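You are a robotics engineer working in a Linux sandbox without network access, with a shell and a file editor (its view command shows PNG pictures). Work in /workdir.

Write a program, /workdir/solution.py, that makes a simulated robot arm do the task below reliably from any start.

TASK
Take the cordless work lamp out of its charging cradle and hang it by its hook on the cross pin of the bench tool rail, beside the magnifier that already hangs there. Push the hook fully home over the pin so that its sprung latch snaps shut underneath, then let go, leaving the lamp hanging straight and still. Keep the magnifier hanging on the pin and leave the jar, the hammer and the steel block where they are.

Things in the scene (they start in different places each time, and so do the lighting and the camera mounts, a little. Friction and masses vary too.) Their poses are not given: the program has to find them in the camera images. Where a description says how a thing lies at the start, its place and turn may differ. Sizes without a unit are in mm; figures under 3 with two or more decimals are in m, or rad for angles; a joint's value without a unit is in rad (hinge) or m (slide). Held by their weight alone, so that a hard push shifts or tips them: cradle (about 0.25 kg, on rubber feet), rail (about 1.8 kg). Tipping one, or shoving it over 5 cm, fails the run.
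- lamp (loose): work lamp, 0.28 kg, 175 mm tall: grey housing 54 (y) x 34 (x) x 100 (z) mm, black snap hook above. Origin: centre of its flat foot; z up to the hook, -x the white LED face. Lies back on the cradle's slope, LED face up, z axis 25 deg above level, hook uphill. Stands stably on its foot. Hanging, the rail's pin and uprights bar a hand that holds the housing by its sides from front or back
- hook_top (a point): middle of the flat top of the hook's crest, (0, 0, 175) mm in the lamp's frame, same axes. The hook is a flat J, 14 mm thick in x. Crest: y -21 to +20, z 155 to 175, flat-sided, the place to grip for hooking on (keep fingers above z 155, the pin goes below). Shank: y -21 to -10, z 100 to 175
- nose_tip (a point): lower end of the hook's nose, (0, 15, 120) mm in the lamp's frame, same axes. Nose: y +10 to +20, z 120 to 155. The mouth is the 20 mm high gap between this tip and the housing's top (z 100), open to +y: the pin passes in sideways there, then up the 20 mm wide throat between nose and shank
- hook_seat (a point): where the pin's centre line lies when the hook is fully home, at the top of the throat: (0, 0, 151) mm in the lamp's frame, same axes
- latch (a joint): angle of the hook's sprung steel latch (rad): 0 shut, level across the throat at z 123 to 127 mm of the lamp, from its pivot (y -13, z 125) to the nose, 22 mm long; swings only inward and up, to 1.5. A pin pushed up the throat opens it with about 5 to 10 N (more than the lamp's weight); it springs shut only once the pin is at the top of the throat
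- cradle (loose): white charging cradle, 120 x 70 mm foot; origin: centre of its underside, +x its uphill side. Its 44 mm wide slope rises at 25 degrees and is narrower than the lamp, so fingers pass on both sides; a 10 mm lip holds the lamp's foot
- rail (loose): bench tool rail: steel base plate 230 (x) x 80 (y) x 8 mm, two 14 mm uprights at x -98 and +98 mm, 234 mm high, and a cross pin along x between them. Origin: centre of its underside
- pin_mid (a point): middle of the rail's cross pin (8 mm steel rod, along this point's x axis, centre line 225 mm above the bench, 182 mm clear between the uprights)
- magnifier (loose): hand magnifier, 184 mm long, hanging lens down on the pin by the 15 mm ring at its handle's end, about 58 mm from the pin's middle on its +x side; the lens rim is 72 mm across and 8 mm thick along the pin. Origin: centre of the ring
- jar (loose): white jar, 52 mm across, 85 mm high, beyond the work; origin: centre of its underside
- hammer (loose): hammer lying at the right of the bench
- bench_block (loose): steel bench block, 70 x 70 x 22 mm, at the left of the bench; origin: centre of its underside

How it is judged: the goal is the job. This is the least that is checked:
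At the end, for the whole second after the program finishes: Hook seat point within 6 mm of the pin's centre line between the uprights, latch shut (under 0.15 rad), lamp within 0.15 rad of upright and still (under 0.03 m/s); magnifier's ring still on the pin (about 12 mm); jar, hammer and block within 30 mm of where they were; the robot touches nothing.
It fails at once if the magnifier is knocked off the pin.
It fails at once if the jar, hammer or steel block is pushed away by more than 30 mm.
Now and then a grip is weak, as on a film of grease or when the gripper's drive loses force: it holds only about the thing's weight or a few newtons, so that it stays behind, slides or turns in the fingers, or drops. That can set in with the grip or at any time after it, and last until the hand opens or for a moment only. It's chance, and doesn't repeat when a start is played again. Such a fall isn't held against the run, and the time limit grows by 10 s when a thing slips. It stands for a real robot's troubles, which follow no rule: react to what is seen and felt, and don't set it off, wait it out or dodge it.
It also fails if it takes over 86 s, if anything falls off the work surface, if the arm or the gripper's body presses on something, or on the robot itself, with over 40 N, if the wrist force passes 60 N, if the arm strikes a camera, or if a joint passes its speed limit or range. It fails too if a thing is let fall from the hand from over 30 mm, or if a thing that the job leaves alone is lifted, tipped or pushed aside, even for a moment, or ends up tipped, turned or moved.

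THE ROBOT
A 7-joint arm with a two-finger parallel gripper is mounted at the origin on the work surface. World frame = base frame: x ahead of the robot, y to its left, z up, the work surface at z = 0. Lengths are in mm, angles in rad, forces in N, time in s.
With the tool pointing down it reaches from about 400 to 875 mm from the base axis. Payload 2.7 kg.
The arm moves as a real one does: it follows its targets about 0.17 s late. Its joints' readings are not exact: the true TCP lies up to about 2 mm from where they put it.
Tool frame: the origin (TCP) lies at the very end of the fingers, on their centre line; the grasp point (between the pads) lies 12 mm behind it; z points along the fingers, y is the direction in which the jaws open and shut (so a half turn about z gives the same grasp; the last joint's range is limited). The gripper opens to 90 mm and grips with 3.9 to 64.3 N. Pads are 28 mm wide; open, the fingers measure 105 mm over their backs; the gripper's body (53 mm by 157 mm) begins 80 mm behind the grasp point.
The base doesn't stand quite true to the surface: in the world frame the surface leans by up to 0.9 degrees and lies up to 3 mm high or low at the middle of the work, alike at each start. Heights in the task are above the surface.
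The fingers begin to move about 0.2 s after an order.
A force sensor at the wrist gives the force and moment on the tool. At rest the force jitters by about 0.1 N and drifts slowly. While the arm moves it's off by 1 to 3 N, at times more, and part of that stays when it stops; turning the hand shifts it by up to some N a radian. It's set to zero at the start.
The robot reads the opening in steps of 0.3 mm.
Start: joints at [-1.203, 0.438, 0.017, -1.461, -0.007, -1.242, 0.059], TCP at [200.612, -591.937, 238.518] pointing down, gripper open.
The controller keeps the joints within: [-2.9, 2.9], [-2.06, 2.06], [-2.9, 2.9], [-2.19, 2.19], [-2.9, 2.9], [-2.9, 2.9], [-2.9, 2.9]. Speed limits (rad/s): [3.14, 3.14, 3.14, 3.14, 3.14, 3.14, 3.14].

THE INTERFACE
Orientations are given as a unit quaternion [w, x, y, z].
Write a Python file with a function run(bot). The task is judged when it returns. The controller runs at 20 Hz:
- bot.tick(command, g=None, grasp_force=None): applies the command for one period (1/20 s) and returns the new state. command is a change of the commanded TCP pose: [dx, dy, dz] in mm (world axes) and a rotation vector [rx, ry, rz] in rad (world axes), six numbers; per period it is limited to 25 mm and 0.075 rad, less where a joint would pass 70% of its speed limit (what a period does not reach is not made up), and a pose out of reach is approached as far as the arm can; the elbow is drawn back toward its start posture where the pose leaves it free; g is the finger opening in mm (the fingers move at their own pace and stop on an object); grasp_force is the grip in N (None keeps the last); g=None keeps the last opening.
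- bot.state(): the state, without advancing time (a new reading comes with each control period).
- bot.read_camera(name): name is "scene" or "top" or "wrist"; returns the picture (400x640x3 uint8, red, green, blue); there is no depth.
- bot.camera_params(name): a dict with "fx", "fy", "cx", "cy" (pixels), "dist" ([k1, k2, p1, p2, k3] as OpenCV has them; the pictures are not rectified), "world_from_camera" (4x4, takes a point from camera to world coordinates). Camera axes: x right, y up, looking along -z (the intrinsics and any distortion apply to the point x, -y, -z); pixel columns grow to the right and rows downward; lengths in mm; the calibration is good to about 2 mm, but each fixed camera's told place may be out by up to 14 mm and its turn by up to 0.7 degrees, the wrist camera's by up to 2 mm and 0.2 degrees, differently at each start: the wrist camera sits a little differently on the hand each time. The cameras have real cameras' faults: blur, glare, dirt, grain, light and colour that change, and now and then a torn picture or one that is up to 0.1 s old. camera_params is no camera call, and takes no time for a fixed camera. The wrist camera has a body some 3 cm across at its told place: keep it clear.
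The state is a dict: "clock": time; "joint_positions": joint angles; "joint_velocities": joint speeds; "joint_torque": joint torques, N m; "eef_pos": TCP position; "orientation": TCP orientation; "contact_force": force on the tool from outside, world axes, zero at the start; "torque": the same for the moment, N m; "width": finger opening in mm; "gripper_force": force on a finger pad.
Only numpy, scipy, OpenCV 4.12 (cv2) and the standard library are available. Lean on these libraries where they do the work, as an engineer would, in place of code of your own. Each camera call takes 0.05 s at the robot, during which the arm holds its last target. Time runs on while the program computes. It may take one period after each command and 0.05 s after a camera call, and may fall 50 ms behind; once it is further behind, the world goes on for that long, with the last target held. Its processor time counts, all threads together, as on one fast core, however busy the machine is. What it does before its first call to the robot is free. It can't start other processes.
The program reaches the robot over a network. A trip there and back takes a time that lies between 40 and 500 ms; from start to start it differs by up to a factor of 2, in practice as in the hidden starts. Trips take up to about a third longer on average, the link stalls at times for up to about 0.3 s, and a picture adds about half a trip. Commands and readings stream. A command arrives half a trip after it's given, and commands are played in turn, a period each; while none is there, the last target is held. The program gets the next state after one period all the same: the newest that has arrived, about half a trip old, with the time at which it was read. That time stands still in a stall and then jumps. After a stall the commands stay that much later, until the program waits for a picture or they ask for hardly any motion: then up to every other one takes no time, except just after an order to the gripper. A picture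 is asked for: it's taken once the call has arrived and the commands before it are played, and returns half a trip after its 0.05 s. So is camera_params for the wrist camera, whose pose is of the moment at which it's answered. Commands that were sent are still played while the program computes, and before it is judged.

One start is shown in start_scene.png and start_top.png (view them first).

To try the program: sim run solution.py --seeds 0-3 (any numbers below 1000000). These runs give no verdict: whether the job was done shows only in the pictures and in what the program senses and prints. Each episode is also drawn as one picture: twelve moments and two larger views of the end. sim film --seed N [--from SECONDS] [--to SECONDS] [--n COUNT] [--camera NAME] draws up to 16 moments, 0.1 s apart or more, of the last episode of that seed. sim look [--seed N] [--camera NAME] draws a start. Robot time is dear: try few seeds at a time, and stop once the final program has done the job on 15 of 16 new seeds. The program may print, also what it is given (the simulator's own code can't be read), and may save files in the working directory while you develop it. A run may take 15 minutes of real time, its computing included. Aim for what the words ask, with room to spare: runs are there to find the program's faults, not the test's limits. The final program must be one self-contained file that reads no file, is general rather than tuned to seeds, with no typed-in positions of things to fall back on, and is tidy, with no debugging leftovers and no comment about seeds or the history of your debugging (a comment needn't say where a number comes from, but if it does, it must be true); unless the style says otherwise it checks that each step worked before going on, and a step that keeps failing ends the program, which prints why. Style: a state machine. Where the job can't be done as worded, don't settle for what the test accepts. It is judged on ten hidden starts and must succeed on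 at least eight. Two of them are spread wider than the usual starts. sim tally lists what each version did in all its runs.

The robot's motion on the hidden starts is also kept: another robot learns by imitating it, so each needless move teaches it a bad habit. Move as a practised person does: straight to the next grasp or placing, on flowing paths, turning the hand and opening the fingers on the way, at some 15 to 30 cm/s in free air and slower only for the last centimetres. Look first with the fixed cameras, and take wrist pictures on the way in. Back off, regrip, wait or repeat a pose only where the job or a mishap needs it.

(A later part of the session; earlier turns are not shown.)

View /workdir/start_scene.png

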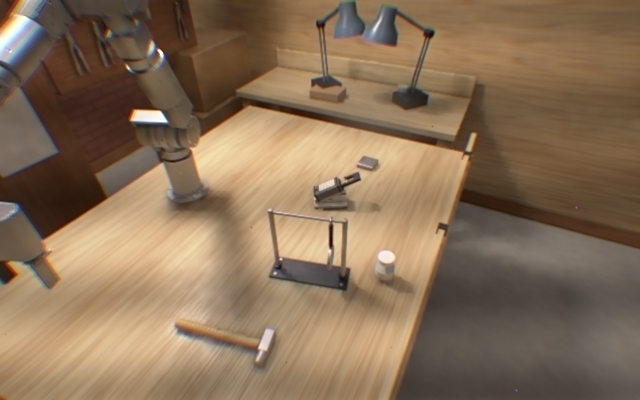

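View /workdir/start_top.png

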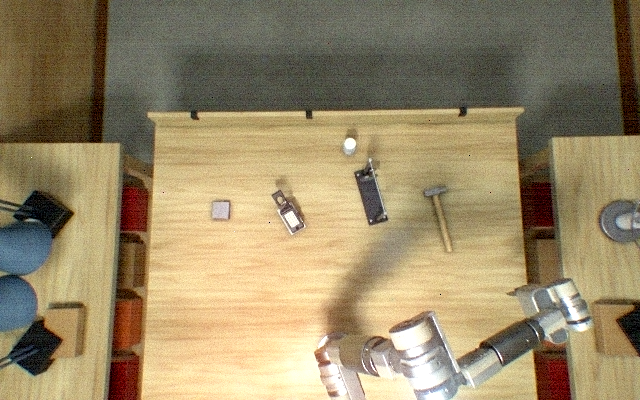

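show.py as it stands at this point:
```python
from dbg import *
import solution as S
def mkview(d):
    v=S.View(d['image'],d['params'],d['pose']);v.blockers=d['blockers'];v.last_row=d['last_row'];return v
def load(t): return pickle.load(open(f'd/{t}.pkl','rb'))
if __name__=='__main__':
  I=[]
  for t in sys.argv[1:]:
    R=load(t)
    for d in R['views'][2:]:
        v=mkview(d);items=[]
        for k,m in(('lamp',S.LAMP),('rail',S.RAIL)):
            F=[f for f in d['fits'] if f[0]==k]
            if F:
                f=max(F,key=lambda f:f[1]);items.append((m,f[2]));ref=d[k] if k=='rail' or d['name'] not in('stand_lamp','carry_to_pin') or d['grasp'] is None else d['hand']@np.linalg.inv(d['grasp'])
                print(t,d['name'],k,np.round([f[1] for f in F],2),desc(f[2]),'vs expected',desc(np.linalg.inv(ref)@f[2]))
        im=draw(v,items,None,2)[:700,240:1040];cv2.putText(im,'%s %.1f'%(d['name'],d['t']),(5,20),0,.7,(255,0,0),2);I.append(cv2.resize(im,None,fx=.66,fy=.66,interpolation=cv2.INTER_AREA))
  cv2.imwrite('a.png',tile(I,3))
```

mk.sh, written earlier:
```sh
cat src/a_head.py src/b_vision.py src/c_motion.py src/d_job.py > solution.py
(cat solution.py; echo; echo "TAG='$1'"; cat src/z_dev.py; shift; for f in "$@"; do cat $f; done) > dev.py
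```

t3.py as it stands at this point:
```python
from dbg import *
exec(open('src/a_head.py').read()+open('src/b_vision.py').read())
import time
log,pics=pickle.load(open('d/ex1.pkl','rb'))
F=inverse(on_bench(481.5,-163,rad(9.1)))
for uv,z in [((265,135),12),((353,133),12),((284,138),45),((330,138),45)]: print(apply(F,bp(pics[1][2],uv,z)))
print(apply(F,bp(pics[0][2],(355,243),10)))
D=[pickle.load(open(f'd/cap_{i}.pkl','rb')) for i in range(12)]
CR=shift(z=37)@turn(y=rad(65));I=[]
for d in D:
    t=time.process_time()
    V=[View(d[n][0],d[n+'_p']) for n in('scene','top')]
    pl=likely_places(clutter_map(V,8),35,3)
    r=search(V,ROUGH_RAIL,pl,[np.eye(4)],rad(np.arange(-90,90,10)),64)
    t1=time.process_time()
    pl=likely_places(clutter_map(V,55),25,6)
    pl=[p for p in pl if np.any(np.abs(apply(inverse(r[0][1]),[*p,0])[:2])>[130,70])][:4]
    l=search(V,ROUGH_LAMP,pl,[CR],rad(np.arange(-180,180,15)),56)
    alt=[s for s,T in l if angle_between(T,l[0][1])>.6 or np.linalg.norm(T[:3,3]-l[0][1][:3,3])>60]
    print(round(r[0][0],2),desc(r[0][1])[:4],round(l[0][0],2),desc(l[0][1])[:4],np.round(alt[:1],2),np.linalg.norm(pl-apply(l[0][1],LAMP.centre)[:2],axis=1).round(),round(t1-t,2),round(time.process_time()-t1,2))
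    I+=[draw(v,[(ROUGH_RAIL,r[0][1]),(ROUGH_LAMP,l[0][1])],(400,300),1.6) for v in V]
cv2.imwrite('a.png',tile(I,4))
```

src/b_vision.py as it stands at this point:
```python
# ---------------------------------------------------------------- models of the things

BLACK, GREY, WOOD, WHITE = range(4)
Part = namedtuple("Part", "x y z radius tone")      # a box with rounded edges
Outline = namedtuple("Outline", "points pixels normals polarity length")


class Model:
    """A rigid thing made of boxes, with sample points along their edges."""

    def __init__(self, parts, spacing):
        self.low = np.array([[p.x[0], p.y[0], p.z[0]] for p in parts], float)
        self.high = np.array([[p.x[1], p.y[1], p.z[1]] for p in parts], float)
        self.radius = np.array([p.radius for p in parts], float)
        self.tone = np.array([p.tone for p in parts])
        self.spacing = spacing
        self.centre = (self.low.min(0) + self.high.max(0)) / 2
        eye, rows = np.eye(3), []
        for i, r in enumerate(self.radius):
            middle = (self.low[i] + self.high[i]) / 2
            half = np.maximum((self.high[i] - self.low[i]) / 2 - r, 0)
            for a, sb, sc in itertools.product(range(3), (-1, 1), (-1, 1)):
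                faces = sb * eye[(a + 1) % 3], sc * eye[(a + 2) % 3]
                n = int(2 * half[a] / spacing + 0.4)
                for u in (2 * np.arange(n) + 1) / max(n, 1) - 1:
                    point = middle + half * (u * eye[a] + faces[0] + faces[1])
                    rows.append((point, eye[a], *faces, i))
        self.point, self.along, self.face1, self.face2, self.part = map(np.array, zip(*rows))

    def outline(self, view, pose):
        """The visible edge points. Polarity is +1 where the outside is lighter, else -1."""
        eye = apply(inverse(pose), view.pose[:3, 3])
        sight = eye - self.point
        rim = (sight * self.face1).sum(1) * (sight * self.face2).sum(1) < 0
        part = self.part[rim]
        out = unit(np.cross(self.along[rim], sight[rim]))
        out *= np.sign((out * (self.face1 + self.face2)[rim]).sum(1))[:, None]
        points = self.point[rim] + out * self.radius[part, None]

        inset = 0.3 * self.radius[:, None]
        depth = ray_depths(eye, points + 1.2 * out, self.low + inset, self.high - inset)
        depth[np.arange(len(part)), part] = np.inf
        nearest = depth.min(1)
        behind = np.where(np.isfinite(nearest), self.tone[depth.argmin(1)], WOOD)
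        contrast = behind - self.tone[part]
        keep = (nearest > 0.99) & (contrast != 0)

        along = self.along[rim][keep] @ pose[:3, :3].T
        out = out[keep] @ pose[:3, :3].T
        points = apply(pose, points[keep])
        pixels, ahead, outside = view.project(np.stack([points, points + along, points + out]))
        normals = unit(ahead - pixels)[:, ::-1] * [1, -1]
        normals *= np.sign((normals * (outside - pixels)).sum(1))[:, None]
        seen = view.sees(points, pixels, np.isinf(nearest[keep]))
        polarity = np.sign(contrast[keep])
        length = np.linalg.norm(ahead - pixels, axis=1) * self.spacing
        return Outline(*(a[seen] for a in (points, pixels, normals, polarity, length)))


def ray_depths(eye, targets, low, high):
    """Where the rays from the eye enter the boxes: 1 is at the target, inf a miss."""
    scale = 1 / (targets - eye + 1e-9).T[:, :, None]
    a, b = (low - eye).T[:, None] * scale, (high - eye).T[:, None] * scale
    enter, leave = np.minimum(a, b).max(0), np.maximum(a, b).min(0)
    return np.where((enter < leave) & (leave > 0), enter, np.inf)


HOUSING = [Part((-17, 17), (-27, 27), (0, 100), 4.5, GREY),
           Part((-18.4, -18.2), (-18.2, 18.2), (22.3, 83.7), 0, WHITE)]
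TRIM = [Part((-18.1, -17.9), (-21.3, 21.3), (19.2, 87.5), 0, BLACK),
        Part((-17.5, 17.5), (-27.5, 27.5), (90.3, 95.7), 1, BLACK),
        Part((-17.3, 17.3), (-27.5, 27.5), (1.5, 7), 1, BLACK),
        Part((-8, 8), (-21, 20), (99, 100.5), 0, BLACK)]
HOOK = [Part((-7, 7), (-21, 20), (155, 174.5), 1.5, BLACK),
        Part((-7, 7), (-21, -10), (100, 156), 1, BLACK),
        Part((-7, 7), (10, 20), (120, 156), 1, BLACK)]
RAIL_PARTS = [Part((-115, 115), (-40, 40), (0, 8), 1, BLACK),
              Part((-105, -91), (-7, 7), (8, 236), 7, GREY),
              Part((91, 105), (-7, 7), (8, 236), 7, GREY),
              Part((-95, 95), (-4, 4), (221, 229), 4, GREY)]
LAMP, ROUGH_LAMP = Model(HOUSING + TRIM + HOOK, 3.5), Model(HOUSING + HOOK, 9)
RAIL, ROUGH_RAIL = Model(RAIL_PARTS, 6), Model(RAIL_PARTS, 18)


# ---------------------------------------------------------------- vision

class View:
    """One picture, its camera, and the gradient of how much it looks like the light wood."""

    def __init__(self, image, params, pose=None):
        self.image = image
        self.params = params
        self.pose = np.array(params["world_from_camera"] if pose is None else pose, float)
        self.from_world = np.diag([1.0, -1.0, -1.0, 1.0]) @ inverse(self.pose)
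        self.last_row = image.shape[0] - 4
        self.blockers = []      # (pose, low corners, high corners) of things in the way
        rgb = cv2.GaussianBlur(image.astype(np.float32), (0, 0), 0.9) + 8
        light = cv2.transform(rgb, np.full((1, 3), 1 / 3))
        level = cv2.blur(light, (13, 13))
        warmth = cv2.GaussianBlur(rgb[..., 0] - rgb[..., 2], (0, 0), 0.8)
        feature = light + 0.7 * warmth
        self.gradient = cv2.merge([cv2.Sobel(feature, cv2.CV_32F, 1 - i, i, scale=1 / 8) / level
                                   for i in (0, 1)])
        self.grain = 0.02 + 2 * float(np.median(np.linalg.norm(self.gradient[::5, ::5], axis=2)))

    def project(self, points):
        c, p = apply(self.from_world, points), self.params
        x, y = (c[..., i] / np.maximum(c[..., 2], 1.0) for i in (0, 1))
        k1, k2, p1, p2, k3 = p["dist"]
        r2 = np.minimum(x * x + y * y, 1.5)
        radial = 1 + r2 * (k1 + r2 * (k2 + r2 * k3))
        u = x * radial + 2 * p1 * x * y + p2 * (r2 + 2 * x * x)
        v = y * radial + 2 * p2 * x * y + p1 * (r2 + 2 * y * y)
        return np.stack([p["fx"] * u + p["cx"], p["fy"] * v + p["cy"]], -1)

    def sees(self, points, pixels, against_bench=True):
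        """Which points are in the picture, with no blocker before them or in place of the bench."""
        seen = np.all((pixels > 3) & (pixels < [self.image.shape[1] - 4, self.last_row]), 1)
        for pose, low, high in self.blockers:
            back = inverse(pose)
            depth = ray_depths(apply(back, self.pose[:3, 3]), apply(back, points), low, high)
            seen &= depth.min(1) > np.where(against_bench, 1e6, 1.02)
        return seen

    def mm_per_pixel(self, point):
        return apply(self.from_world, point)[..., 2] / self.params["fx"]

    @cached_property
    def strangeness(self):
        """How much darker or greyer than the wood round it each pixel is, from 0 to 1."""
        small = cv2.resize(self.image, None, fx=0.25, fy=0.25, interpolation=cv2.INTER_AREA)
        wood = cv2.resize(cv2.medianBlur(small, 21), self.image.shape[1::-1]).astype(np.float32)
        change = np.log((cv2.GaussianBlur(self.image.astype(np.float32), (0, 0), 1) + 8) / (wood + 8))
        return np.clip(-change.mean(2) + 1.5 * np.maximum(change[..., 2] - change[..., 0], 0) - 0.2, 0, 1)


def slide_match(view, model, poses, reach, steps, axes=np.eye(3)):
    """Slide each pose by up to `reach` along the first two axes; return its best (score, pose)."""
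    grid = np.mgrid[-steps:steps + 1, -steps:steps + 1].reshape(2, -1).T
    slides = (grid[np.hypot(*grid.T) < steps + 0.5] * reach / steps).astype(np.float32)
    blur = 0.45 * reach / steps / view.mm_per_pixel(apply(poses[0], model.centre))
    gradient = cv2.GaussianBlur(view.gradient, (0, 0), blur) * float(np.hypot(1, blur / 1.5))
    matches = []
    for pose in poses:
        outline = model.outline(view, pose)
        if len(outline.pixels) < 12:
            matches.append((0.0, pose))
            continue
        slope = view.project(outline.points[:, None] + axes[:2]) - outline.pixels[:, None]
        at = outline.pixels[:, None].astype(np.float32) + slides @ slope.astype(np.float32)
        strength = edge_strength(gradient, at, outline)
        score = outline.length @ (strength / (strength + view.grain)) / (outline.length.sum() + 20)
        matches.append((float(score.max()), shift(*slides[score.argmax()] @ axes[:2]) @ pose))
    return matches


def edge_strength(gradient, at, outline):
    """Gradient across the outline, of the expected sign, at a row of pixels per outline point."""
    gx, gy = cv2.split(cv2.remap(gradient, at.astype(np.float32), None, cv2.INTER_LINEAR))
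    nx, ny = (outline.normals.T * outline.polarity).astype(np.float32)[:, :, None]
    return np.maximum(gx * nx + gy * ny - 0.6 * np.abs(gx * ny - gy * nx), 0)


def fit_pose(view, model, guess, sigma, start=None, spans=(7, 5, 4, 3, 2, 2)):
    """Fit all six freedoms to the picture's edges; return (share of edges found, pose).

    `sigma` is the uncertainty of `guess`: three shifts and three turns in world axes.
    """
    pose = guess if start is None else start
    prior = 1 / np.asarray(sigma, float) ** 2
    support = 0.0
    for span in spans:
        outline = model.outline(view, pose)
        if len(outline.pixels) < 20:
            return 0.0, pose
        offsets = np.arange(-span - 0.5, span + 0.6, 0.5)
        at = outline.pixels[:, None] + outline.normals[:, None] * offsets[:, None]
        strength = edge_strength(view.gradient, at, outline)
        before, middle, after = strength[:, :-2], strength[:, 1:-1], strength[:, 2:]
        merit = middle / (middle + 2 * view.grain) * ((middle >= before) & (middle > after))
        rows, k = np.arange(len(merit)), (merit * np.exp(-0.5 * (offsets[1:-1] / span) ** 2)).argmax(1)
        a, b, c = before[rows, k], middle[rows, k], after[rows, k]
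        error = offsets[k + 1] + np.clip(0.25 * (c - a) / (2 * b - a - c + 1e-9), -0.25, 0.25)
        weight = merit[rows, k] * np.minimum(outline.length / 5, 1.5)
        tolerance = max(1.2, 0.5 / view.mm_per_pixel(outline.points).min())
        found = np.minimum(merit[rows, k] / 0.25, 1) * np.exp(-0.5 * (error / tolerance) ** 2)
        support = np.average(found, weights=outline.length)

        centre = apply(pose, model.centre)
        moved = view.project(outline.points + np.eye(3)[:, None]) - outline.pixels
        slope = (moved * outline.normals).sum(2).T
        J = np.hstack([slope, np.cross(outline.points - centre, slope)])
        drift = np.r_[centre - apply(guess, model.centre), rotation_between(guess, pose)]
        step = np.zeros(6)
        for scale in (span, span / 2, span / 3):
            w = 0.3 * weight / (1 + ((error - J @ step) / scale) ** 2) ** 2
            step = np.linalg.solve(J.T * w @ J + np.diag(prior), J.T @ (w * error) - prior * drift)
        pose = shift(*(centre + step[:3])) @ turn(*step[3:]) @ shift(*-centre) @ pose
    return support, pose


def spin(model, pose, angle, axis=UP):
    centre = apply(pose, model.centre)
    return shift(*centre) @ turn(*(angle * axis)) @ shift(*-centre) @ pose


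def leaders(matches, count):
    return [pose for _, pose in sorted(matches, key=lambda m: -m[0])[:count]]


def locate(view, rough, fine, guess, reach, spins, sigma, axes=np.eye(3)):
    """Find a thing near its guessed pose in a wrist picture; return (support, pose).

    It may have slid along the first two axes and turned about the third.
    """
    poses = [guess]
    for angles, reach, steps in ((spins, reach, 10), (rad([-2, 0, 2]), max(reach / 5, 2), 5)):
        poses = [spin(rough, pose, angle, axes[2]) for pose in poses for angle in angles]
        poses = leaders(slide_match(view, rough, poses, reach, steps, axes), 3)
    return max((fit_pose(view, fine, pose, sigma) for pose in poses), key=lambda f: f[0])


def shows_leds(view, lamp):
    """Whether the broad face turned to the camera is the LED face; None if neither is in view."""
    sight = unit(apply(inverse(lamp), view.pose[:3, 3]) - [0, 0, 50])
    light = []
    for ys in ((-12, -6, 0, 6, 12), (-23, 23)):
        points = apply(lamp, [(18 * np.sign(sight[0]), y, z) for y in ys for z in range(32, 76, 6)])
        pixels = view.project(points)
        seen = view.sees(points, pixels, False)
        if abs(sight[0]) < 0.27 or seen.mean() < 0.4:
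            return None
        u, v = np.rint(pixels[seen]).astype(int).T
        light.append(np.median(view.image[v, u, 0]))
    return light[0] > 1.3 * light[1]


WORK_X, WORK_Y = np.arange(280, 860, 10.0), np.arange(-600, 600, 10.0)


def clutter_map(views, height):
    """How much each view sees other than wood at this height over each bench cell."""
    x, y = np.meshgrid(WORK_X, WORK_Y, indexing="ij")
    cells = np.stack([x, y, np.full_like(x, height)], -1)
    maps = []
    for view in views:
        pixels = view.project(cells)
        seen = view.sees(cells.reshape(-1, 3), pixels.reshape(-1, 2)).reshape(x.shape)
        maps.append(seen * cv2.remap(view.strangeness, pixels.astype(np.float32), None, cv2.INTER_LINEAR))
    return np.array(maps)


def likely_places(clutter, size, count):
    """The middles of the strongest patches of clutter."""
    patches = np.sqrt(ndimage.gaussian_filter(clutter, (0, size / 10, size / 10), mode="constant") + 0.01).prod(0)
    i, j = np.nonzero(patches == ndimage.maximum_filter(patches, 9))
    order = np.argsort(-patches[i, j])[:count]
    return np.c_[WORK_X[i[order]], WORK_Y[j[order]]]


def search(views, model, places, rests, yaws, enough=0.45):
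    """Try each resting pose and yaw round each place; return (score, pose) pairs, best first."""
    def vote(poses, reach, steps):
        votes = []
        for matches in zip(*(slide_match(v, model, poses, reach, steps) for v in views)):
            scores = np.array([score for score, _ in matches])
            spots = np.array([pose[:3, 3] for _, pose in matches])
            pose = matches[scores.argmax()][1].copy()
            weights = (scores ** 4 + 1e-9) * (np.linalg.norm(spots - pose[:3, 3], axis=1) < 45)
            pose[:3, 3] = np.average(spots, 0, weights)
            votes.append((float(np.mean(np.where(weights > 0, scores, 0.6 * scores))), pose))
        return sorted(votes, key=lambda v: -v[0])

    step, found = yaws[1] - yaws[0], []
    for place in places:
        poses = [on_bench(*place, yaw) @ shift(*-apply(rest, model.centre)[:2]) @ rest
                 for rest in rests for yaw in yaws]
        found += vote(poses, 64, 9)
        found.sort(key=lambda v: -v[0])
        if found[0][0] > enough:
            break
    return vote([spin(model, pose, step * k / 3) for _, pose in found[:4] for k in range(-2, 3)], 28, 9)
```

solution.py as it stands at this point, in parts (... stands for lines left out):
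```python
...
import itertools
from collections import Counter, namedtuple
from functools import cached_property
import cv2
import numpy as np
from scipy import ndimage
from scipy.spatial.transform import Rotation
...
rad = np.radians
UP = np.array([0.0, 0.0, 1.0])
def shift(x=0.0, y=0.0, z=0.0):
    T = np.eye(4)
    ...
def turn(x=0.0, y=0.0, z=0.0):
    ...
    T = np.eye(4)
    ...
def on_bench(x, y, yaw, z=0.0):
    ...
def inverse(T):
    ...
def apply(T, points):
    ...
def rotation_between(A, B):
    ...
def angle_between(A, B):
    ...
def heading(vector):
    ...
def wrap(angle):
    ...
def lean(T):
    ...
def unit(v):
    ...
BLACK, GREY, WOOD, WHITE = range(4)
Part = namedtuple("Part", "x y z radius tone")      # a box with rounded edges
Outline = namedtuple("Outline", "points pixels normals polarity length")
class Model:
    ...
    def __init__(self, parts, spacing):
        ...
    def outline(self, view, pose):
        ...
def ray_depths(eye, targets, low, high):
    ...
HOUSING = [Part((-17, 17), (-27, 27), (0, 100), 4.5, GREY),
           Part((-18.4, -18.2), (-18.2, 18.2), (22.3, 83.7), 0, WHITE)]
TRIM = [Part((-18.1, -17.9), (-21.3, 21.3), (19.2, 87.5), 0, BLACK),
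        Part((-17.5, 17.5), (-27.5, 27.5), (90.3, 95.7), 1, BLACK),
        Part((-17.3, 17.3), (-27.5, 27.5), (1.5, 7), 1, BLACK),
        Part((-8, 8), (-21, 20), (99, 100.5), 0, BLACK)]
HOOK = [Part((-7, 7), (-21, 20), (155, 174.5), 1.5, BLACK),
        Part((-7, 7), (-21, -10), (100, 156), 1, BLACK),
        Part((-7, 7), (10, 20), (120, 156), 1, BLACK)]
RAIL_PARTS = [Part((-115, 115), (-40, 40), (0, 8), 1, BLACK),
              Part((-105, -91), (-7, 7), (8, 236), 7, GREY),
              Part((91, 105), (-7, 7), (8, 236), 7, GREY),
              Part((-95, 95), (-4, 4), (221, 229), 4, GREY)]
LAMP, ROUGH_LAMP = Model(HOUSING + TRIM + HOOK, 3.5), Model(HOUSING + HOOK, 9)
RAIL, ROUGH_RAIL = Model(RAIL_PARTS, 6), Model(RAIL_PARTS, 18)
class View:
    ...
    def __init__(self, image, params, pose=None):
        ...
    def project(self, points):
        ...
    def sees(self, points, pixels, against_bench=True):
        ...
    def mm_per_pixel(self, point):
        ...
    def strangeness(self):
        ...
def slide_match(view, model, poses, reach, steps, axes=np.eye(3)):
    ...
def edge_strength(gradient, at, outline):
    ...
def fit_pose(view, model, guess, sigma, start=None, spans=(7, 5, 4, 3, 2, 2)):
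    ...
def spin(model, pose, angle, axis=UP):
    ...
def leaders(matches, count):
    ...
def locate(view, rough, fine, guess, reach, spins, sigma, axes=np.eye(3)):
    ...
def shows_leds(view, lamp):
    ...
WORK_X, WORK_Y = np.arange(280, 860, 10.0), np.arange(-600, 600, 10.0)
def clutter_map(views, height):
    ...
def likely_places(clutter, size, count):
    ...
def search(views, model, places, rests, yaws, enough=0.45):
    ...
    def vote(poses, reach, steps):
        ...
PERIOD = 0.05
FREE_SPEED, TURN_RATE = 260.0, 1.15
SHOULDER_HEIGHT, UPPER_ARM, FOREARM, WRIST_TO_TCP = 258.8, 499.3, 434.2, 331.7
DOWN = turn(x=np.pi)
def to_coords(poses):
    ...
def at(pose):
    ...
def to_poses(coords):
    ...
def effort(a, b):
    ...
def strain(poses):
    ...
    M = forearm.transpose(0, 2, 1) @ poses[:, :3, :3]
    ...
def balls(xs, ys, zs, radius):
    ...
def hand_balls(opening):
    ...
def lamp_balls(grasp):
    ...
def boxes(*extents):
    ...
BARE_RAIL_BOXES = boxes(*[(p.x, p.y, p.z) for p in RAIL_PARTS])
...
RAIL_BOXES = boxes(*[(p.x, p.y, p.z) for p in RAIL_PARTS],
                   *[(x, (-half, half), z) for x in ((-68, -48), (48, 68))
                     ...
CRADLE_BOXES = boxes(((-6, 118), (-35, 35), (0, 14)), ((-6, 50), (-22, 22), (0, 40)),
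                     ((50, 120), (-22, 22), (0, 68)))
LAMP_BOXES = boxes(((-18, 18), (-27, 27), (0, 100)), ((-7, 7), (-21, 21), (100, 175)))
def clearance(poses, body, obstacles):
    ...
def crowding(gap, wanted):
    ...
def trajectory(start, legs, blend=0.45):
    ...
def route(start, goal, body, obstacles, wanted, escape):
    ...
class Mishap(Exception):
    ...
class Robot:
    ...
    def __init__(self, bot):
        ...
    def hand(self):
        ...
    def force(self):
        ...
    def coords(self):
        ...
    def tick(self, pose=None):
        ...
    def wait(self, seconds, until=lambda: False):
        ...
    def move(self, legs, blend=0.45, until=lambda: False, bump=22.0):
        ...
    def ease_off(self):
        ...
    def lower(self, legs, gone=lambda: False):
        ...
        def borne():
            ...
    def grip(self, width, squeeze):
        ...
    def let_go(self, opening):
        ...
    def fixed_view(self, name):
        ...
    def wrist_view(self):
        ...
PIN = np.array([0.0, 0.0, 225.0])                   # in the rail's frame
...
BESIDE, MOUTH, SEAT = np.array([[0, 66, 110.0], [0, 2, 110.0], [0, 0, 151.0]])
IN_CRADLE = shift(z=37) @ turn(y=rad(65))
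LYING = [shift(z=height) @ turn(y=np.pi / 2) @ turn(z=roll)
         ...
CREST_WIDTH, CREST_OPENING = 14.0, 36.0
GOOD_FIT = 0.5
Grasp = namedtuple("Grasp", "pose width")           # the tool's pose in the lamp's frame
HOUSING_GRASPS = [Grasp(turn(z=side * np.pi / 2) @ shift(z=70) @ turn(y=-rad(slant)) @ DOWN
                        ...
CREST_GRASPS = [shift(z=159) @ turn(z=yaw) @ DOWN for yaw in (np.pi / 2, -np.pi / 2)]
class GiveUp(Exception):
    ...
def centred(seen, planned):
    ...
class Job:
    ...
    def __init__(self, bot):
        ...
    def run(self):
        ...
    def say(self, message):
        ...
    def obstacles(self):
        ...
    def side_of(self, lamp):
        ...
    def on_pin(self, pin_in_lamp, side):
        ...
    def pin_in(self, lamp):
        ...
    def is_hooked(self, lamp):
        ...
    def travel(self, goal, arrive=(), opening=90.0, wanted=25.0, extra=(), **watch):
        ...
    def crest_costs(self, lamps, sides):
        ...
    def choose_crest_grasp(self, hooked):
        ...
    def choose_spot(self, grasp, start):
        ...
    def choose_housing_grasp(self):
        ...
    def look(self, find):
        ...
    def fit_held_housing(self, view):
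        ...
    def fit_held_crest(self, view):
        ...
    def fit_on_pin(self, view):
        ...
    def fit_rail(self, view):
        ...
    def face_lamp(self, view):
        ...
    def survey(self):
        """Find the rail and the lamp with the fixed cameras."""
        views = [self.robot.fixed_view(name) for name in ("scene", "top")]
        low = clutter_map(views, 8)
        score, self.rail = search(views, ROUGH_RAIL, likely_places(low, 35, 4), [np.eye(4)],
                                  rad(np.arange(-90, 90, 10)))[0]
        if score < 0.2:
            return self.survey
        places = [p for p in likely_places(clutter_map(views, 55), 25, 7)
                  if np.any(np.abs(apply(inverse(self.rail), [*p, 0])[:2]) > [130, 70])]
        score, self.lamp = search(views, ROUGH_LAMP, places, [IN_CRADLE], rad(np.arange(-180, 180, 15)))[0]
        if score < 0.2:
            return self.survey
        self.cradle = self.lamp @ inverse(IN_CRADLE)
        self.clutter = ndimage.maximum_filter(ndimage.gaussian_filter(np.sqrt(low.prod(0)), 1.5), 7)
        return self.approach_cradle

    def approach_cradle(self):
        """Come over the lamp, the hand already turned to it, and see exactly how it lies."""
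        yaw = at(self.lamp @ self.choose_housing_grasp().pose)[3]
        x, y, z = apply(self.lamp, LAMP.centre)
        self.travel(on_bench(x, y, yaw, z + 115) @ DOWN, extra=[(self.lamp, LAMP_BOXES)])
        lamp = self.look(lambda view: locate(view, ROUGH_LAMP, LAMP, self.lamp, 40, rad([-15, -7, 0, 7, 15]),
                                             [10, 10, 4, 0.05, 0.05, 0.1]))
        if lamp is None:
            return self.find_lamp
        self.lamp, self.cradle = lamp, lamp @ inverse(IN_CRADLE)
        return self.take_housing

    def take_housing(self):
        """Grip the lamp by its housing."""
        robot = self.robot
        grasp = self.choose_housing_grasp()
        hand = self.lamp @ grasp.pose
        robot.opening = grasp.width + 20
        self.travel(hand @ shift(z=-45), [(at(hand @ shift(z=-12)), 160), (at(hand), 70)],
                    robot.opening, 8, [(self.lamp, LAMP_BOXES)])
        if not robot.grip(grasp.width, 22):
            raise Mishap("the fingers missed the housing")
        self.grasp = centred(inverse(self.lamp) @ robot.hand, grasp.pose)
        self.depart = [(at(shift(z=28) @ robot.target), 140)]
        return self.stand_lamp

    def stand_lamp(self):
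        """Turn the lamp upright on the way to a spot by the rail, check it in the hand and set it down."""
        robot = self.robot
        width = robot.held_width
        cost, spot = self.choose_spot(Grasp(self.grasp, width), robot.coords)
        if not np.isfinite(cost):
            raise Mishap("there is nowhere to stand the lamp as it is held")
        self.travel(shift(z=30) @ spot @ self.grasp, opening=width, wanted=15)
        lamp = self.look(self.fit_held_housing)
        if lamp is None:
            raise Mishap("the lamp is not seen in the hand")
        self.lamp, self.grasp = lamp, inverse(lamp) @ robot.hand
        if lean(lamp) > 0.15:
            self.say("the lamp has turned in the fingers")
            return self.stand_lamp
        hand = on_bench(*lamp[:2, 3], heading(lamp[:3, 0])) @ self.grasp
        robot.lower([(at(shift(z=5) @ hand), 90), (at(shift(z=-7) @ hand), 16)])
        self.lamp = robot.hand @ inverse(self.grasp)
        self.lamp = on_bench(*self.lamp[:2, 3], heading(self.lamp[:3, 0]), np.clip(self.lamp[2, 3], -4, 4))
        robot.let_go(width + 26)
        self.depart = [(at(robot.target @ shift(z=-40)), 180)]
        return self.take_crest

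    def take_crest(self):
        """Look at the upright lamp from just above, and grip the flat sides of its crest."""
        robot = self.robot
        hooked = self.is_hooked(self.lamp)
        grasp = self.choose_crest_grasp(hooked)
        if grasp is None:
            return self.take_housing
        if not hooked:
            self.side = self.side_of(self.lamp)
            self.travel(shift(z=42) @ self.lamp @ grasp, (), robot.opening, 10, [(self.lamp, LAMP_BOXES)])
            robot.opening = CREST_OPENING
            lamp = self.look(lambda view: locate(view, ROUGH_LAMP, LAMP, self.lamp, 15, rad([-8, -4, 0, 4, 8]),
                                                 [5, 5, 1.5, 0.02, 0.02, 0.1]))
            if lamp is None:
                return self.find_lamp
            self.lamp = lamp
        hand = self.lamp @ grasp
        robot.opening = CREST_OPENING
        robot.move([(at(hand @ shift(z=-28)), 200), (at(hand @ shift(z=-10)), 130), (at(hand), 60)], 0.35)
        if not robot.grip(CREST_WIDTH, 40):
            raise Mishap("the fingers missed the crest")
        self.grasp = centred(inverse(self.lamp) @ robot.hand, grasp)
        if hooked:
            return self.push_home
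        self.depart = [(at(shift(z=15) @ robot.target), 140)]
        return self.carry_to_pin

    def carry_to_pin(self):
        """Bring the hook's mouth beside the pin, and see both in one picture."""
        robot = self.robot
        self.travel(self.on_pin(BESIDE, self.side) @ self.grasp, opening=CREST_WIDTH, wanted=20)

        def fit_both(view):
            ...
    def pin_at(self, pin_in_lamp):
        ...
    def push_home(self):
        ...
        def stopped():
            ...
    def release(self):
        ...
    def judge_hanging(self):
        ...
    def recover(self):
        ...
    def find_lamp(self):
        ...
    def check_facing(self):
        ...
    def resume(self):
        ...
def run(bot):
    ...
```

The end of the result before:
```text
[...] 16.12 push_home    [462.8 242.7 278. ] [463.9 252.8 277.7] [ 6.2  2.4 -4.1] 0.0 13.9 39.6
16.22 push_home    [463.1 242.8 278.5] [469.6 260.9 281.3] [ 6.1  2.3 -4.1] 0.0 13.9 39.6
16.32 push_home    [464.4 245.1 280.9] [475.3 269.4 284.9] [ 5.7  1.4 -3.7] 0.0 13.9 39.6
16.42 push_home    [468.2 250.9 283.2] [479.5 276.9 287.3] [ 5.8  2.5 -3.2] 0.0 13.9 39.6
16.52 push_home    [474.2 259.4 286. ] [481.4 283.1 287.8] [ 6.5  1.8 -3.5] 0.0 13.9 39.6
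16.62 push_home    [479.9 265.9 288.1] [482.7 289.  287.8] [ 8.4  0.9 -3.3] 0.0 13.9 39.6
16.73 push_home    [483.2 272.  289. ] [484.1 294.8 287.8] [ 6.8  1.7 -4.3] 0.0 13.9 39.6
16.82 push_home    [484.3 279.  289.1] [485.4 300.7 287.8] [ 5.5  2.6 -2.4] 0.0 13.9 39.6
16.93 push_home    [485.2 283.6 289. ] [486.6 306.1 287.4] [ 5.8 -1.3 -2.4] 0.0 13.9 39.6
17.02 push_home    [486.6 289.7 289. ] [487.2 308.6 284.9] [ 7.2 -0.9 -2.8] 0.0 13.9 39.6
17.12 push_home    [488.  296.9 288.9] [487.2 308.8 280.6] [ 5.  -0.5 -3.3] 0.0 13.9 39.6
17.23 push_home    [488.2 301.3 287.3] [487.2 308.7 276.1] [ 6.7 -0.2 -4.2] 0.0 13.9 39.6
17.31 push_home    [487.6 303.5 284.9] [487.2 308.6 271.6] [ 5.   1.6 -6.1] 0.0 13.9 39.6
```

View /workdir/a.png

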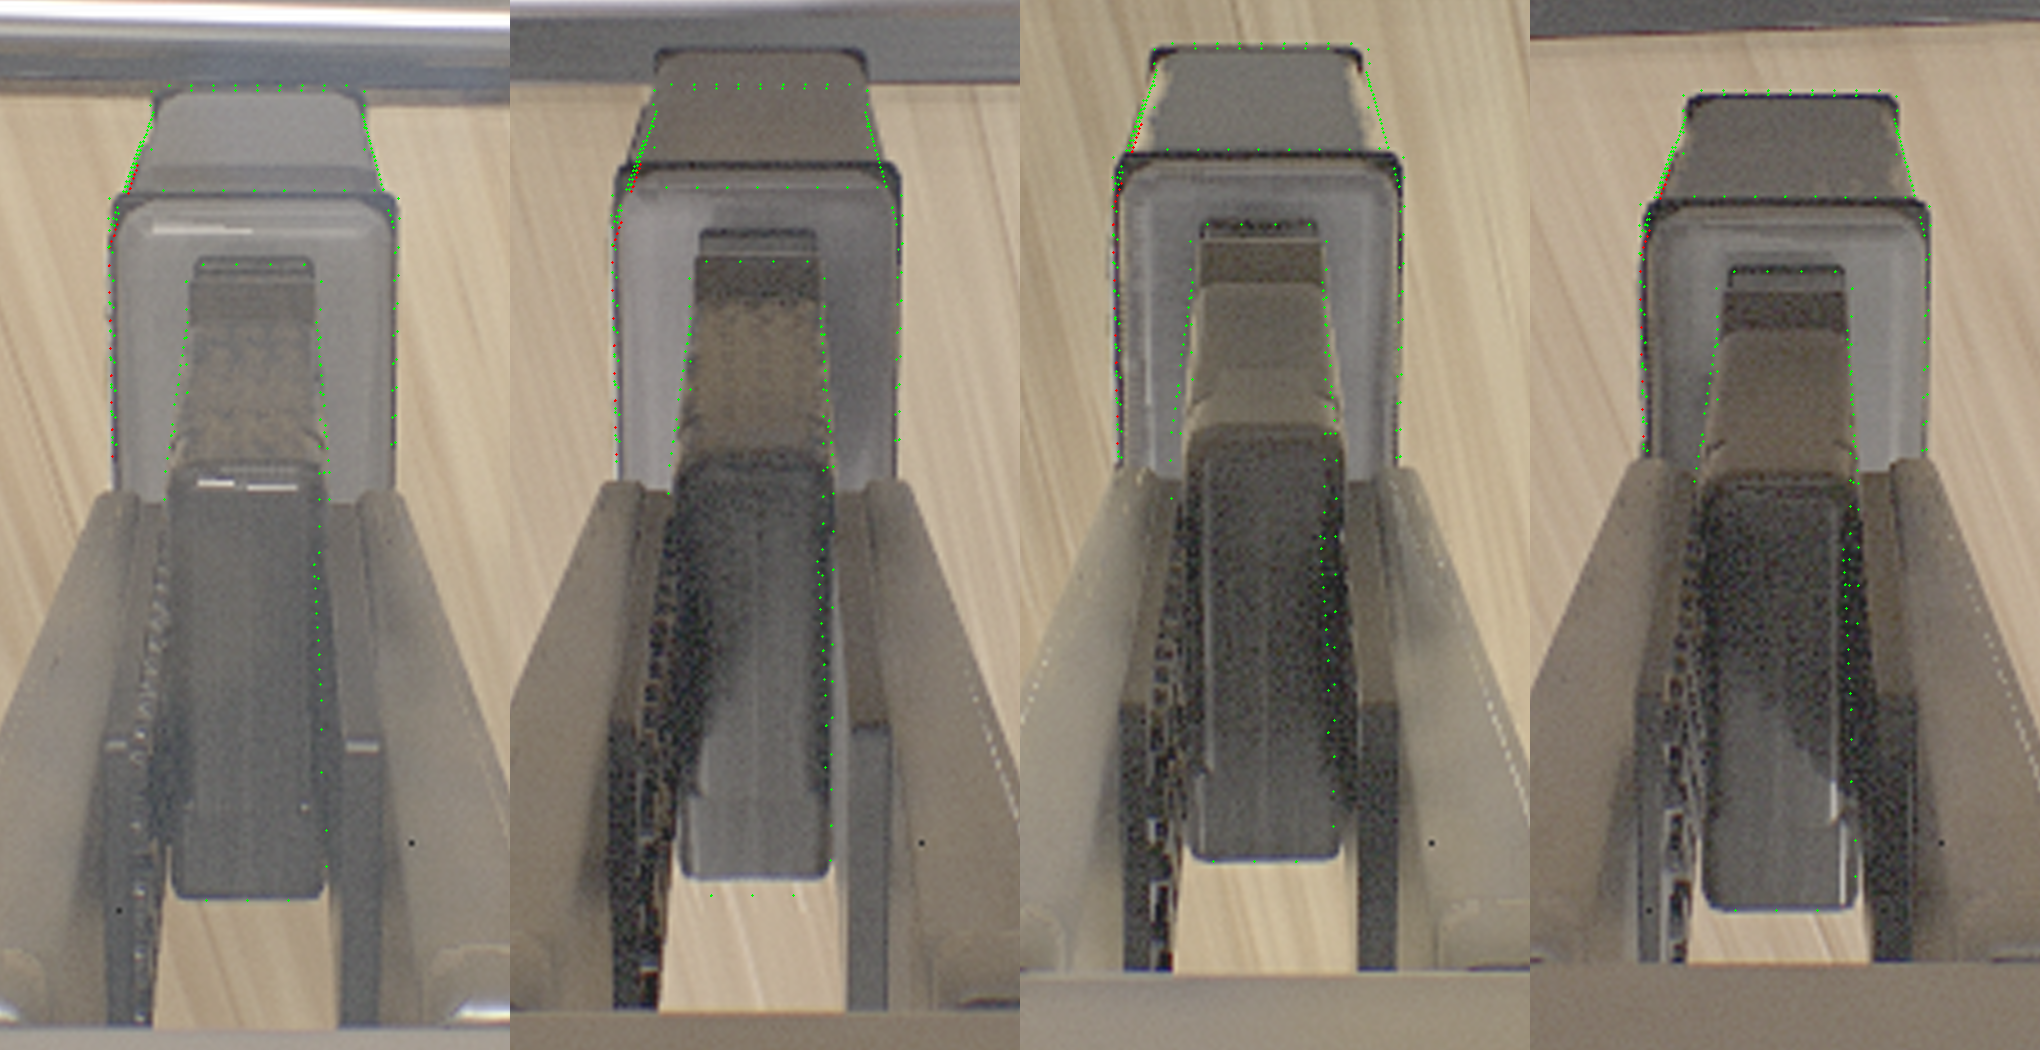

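```bash
cd /workdir; cat > t7.py <<'E'
from show import *
from solution import *
from multiprocessing import Pool
D=[]
for t in 'r1_95074 r2_93314 r2_95274 r2_97538 r2_97911'.split():
    for d in load(t)['views'][2:]:
        if d['name'] in('approach_cradle','take_housing','take_crest','release','stand_lamp'):
            v=mkview(d)
            if d['name']=='release': v.blockers.append((d['rail'],*BARE_RAIL_BOXES))
            D.append([v,max(d['fits'],key=lambda f:f[1])[2],d['name']])
p0=dict(wy=18.2,w0=22.3,w1=83.7,wx=18.4,by=21.3,b0=19.2,b1=87.5,t0=90.3,t1=95.7,ty=27.5,tx=17.5,f0=1.5,f1=7,fy=27.5,fx=17.3,r=4.5,px=7,p0=21,p1=21,pz=101,cr=2,sr=1.5,top=174.5,ny=22.5,nz0=119,nz1=123,nx=6.5,br=1)
names=list(p0);x=np.array(list(p0.values()),float)
def mk(x,sp=3.5):
    d=dict(zip(names,x));g=lambda k:(-d[k],d[k])
    return Model([Part((-17,17),(-27,27),(0,100),d['r'],GREY),Part((-d['wx'],-d['wx']+.2),g('wy'),(d['w0'],d['w1']),0,WHITE),
      Part((-d['wx']+.3,-d['wx']+.5),g('by'),(d['b0'],d['b1']),0,BLACK),Part(g('tx'),g('ty'),(d['t0'],d['t1']),d['br'],BLACK),Part(g('fx'),g('fy'),(d['f0'],d['f1']),d['br'],BLACK),
      Part(g('px'),(-d['p0'],d['p1']),(99,d['pz']),0,BLACK),
      Part((-7,7),(-21,20),(155,d['top']),d['cr'],BLACK),Part((-7,7),(-21,-10),(100,157),d['sr'],BLACK),Part((-7,7),(10,20),(120,157),d['sr'],BLACK),Part(g('nx'),(19,d['ny']),(d['nz0'],d['nz1']),0,BLACK)],sp)
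def sc(x):
    M=mk(x);t=0
    for v,T,_ in D:
        o=M.outline(v,T);e=edge_strength(v.gradient,o.pixels[:,None],o)[:,0];t+=np.average(e/(e+3*v.grain),weights=o.length)
    return t/len(D)
for it in range(4):
    M=mk(x)
    for d in D: s,d[1]=fit_pose(d[0],M,d[1],[3,3,3,.03,.03,.03],spans=(4,3,2,2))
    for i,n in enumerate(names):
        c=np.array([0,-.8,-.4,-.15,.15,.4,.8])*(1 if it<2 else .5)
        if n in('t0','f1','nz1'):continue
        x[i]+=c[np.argmax([sc(x+np.eye(len(x))[i]*d)-.002*abs(d) for d in c])]
    print(dict(zip(names,x.round(1).tolist())),sc(x))
M=mk(x)
for d in D: s,T=fit_pose(d[0],M,d[1],[3,3,3,.03,.03,.03]);print(d[2],round(s,2),desc(T))
cv2.imwrite('a.png',np.hstack([draw(d[0],[(M,d[1])],(400,1000),6,.6) for d in D if d[2]=='take_crest'][:4]))
E
python3 t7.py
```

View /workdir/a.png

```text
{'wy': 18.2, 'w0': 22.3, 'w1': 83.7, 'wx': 18.4, 'by': 21.3, 'b0': 19.2, 'b1': 87.5, 't0': 90.3, 't1': 95.7, 'ty': 27.4, 'tx': 17.9, 'f0': 1.5, 'f1': 7.0, 'fy': 27.5, 'fx': 17.3, 'r': 4.1, 'px': 6.2, 'p0': 21.0, 'p1': 21.0, 'pz': 101.0, 'cr': 1.8, 'sr': 1.1, 'top': 174.5, 'ny': 22.5, 'nz0': 119.0, 'nz1': 123.0, 'nx': 6.9, 'br': 1.0} 0.47056565674803463
{'wy': 18.2, 'w0': 22.3, 'w1': 83.7, 'wx': 18.4, 'by': 21.3, 'b0': 19.2, 'b1': 87.5, 't0': 90.3, 't1': 95.7, 'ty': 27.4, 'tx': 17.8, 'f0': 1.5, 'f1': 7.0, 'fy': 27.5, 'fx': 17.3, 'r': 4.1, 'px': 6.2, 'p0': 21.0, 'p1': 21.0, 'pz': 101.0, 'cr': 1.8, 'sr': 1.0, 'top': 174.5, 'ny': 22.5, 'nz0': 119.0, 'nz1': 123.0, 'nx': 7.0, 'br': 1.0} 0.47452656438312174
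{'wy': 18.2, 'w0': 22.3, 'w1': 83.7, 'wx': 18.3, 'by': 21.3, 'b0': 19.2, 'b1': 87.5, 't0': 90.3, 't1': 95.7, 'ty': 27.4, 'tx': 17.8, 'f0': 1.5, 'f1': 7.0, 'fy': 27.5, 'fx': 17.3, 'r': 4.1, 'px': 6.1, 'p0': 21.0, 'p1': 21.0, 'pz': 101.1, 'cr': 1.8, 'sr': 1.0, 'top': 174.5, 'ny': 22.9, 'nz0': 119.0, 'nz1': 123.0, 'nx': 7.0, 'br': 1.0} 0.4766447643912305
{'wy': 18.2, 'w0': 22.3, 'w1': 83.7, 'wx': 18.2, 'by': 21.3, 'b0': 19.2, 'b1': 87.5, 't0': 90.3, 't1': 95.7, 'ty': 27.4, 'tx': 17.8, 'f0': 1.5, 'f1': 7.0, 'fy': 27.4, 'fx': 17.3, 'r': 4.1, 'px': 6.0, 'p0': 21.0, 'p1': 20.9, 'pz': 101.1, 'cr': 1.8, 'sr': 1.0, 'top': 174.6, 'ny': 22.9, 'nz0': 119.0, 'nz1': 123.0, 'nx': 7.0, 'br': 1.0} 0.4764176642555652
take_housing 0.84 [390.1 206.2  39.9  37.9  64.1   0.2]
stand_lamp 0.73 [522.3 107.5  24.3 -63.3  -1.5  -0.4]
take_crest 0.77 [519.5 109.3   1.1 -63.1   0.7   1.1]
release 0.8 [563.1 -84.7  72.3 177.3   0.9  -0.4]
approach_cradle 0.83 [ 493.3 -243.9   35.4  -14.1   64.4    2.2]
stand_lamp 0.74 [568.1 110.   32.7 -46.8   0.4   0.1]
take_crest 0.75 [569.4 107.2  -0.1 -47.1   0.4   0.9]
release 0.85 [567.5 324.2  75.8 -19.   -0.2   1.4]
approach_cradle 0.85 [369.2 215.4  40.1  31.9  64.    0.4]
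stand_lamp 0.72 [530.4 -17.3  33.  -73.2   0.3   0.4]
take_crest 0.73 [530.8 -18.6  -0.9 -73.3   0.8   0.7]
release 0.84 [ 432.2 -218.6   69.3  167.     0.8    1.5]
approach_cradle 0.78 [ 541.3 -114.1   36.3   -0.1   63.9    2.6]
stand_lamp 0.6 [513.6 119.9  31.3 -42.3   1.6  -0.4]
take_crest 0.75 [511.2 107.4  -3.6 -40.5   0.4   1. ]
release 0.77 [490.4 314.2  72.7 -12.1  -0.2   1.7]
approach_cradle 0.83 [410.5 131.6  36.8  -5.4  64.4   1.2]
stand_lamp 0.65 [566.2  -2.4  33.3 -80.6   0.3   0.4]
take_crest 0.71 [568.9  -0.6  -4.4 -80.8   0.9   1. ]
release 0.8 [ 539.3 -129.3   70.8  161.2    0.7   -0. ]
```

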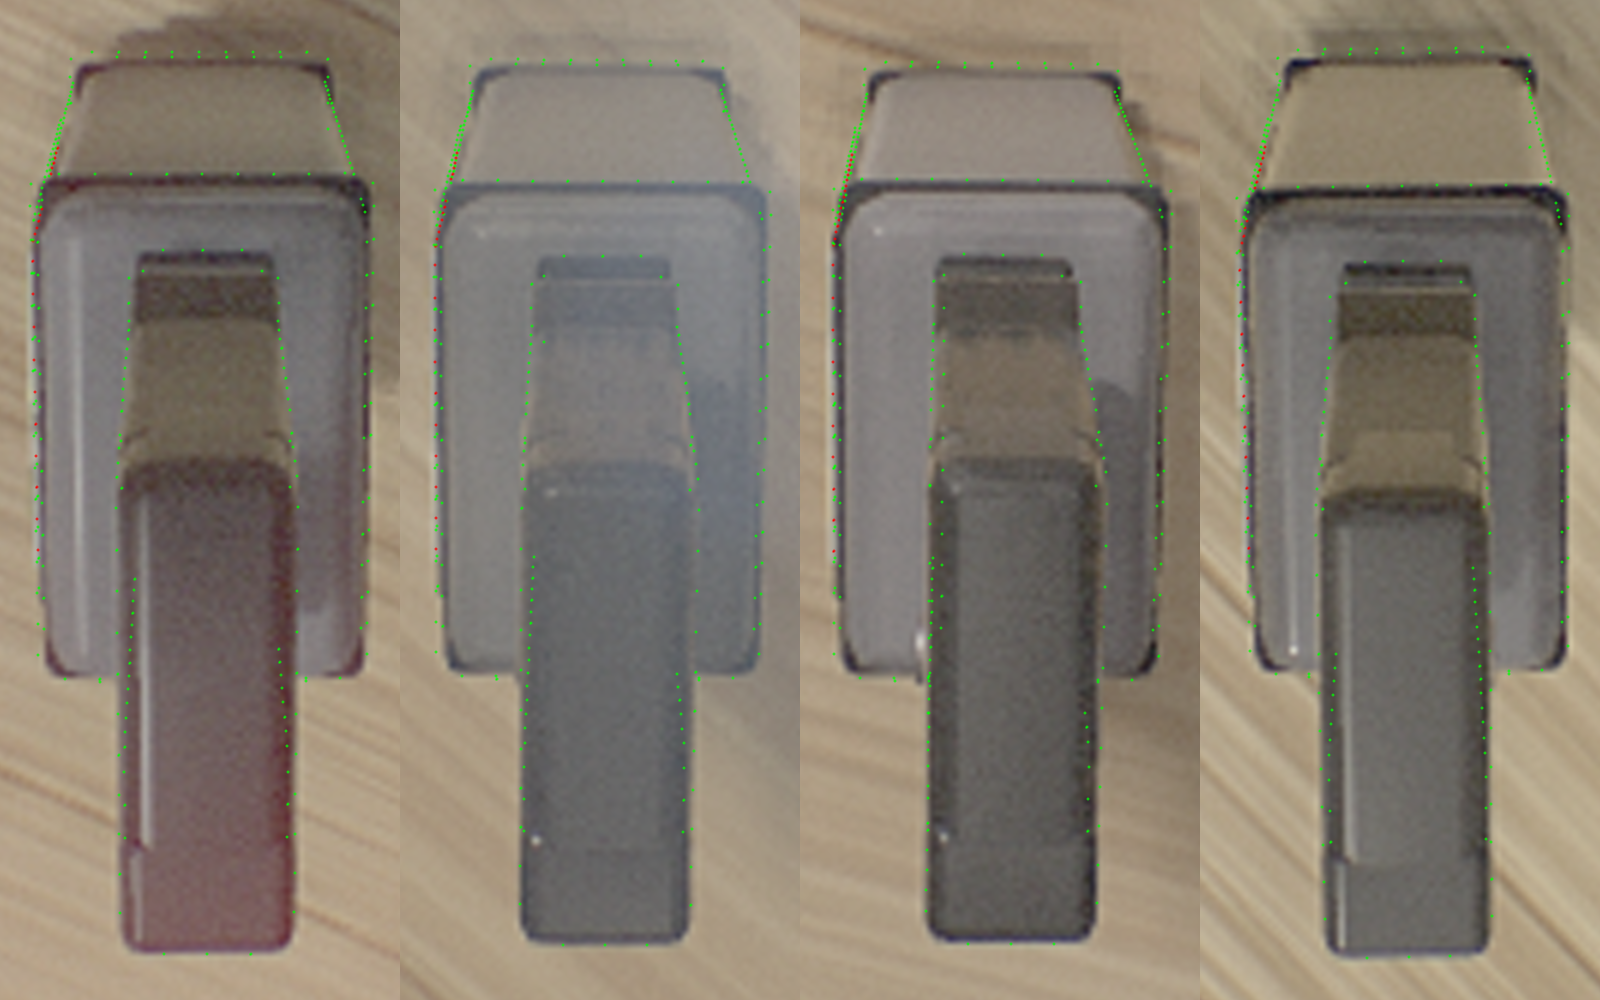

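```bash
cd /workdir; python3 - <<'E'
s=open('src/b_vision.py').read()
a=s.index('HOUSING = ');b=s.index('RAIL_PARTS =')
s=s[:a]+'''HOUSING = [Part((-17, 17), (-27, 27), (0, 100), 4.1, GREY),
           Part((-18.3, -18.1), (-18.2, 18.2), (22.3, 83.7), 0, WHITE)]         # LED window
TRIM = [Part((-18.0, -17.8), (-21.3, 21.3), (19.2, 87.5), 0, BLACK),            # its frame
        Part((-17.7, 17.7), (-27.4, 27.4), (90.3, 95.7), 1, BLACK),             # bumpers
        Part((-17.3, 17.3), (-27.4, 27.4), (1.5, 7), 1, BLACK),
        Part((-6.5, 6.5), (-21, 21), (99, 101), 0, BLACK)]                      # the hook's base
HOOK = [Part((-7, 7), (-21, 20), (155, 174.6), 1.8, BLACK),
        Part((-7, 7), (-21, -10), (100, 157), 1, BLACK),
        Part((-7, 7), (10, 20), (120, 157), 1, BLACK)]
'''+s[b:]
s=s.replace("Model(HOUSING + TRIM + HOOK, 3.5)","Model(HOUSING + TRIM + HOOK, 3)")
open('src/b_vision.py','w').write(s)
E
sh mk.sh r3; cat > t8.py <<'E'
from show import *
from solution import *
import time
for t in sys.argv[1:]:
    R=load(t)
    for d in R['views']:
      if d['name']=='carry_to_pin':
        v=mkview(d);h=d['hand'];e=h@inverse(d['grasp']);zs=np.arange(-15,16,1.5)
        rail=max([f for f in d['fits'] if f[0]=='rail'],key=lambda f:f[1])[2]
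        for blk in (0,1):
            if blk: v.blockers.append((rail,*BARE_RAIL_BOXES))
            t0=time.process_time();m=slide_match(v,LAMP,[e@shift(z=z) for z in zs],4.5,12,e[:3,:3].T);dt=time.process_time()-t0
            sc=np.array([x[0] for x in m]);i=sc.argmax()
            s,T=fit_pose(v,LAMP,m[i][1],[1,1,.7,.004,.004,.01],spans=(2,2))
            print(t,(1000*(sc-sc.max())).astype(int),round(sc.max(),2),desc(inverse(e)@m[i][1])[:3],round(s,2),desc(inverse(e)@T),round(dt,2))
E
python3 t8.py r1_95074 r2_93314 r2_95274 r2_97538 r2_97911
```

```text
r1_95074 [-197 -186 -163 -152 -132 -110  -90  -75  -55  -45  -25   -5   -3   -2    0   -7  -16  -23  -39  -54  -64] 0.63 [-2.2  0.   6. ] 0.67 [-2.  0.  6. -0. -0.  0.] 0.1
r1_95074 [-197 -186 -163 -152 -132 -110  -90  -75  -55  -45  -25   -5   -3   -2    0   -7  -16  -23  -39  -54  -64] 0.63 [-2.2  0.   6. ] 0.67 [-2.  0.  6. -0. -0.  0.] 0.11
r2_93314 [-212 -210 -188 -162 -140 -103  -86  -73  -56  -17   -1    0   -8  -23  -31  -36  -46  -39  -49  -64  -91] 0.56 [-0.4 -0.4  1.5] 0.64 [-0.5 -0.4  1.4 -0.   0.  -0. ] 0.1
r2_93314 [-232 -226 -204 -174 -151 -108  -88  -74  -54  -11    0   -6  -27  -56  -70  -84 -100  -92 -102 -118 -145] 0.62 [-0.4 -0.8  0. ] 0.65 [-0.5 -0.8  0.1 -0.  -0.   0. ] 0.1
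r2_95274 [-136 -121  -97  -73  -68  -56  -50  -41  -32  -29  -26  -13    0    0  -24  -96  -91  -96 -107 -122 -139] 0.54 [-1.1  4.5  4.5] 0.63 [-1.2  4.8  4.5  0.1  0.   0. ] 0.1
r2_95274 [ -94  -76  -51  -22  -15   -3  -21  -12   -2  -29  -26  -13    0    0  -24  -96  -91  -96 -107 -122 -139] 0.54 [-1.1  4.5  4.5] 0.7 [-1.2  4.8  4.5  0.1  0.   0. ] 0.11
r2_97538 [-123 -113 -101  -93  -83  -74  -65  -58  -46  -30  -10   -2    0   -3  -18  -22  -30  -37  -50  -65  -55] 0.58 [-2.6  0.4  3. ] 0.59 [-2.6  0.2  3.  -0.   0.  -0. ] 0.11
r2_97538 [-123 -113 -101  -93  -83  -74  -65  -58  -46  -30  -10   -2    0   -3  -18  -22  -30  -37  -50  -65  -55] 0.58 [-2.6  0.4  3. ] 0.59 [-2.6  0.2  3.  -0.   0.  -0. ] 0.11
r2_97911 [-175 -177 -180 -169 -148 -130 -105  -82  -59  -42  -13   -2    0   -1  -19  -23   -4  -15  -32  -48  -71] 0.67 [-0.4 -0.4  3. ] 0.71 [-0.2 -0.6  2.9 -0.  -0.1 -0.1] 0.1
r2_97911 [-175 -177 -180 -169 -148 -130 -105  -82  -59  -42  -13   -2    0   -1  -19  -23   -4  -15  -32  -48  -71] 0.67 [-0.4 -0.4  3. ] 0.71 [-0.2 -0.6  2.9 -0.  -0.1 -0.1] 0.11
```

```bash
cd /workdir; cat > t8.py <<'E'
from show import *
from solution import *
import time
for t in sys.argv[1:]:
    R=load(t)
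    for d in R['views']:
      if d['name']=='carry_to_pin':
        v=mkview(d);h=d['hand'];e=h@inverse(d['grasp']);zs=np.arange(-12,13,3)
        rail=max([f for f in d['fits'] if f[0]=='rail'],key=lambda f:f[1])[2]
        rolls=rad(np.arange(-2.1,2.2,.7))
        m=[max(slide_match(v,LAMP,[e@shift(z=z+167)@turn(x=r)@shift(z=-167) for r in rolls],3.6,8,e[:3,:3].T),key=lambda m:m[0]) for z in zs]
        F=[fit_pose(v,LAMP,x[1],[1.5,1.5,.5,.01,.01,.01],spans=(2,2)) for x in m]
        sc=np.array([x[0] for x in m]);s2=np.array([x[0] for x in F])
        print(t,(1000*(sc-sc.max())).astype(int),round(sc.max(),2),(1000*(s2-s2.max())).astype(int),round(s2.max(),2),desc(inverse(e)@F[4][1]))
E
python3 t8.py r1_95074 r2_93314 r2_95274 r2_97538 r2_97911
```

```text
r1_95074 [-188 -132  -94  -48   -3   -3    0  -15  -39] 0.63 [ -97 -183 -138  -53   -4    0   -5  -45  -68] 0.68 [-2.2 -0.3  0.1  0.  -0.   0.7]
r2_93314 [-164 -106  -60   -7    0   -4   -3  -17  -48] 0.56 [-247 -169 -125  -49  -17   -9    0  -43 -113] 0.65 [-0.5 -0.6  0.1 -0.  -0.   0.1]
r2_95274 [-125  -73  -49  -19    0  -19  -33  -41  -83] 0.62 [-205 -154  -71  -13    0  -37  -62 -121 -162] 0.74 [-1.6  7.6  0.1  0.1  0.2  2. ]
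r2_97538 [-110  -86  -66  -33   -9    0  -11  -22  -46] 0.58 [-167 -125 -127  -65   -8    0  -26  -31  -85] 0.59 [-2.8 -0.2  0.1 -0.1  0.1  0.2]
r2_97911 [-187 -156 -109  -67  -28   -8    0  -14  -30] 0.68 [-185 -217 -171  -92  -27    0  -11  -48  -75] 0.71 [-0.1 -1.1  0.1 -0.  -0.2  0.1]
```

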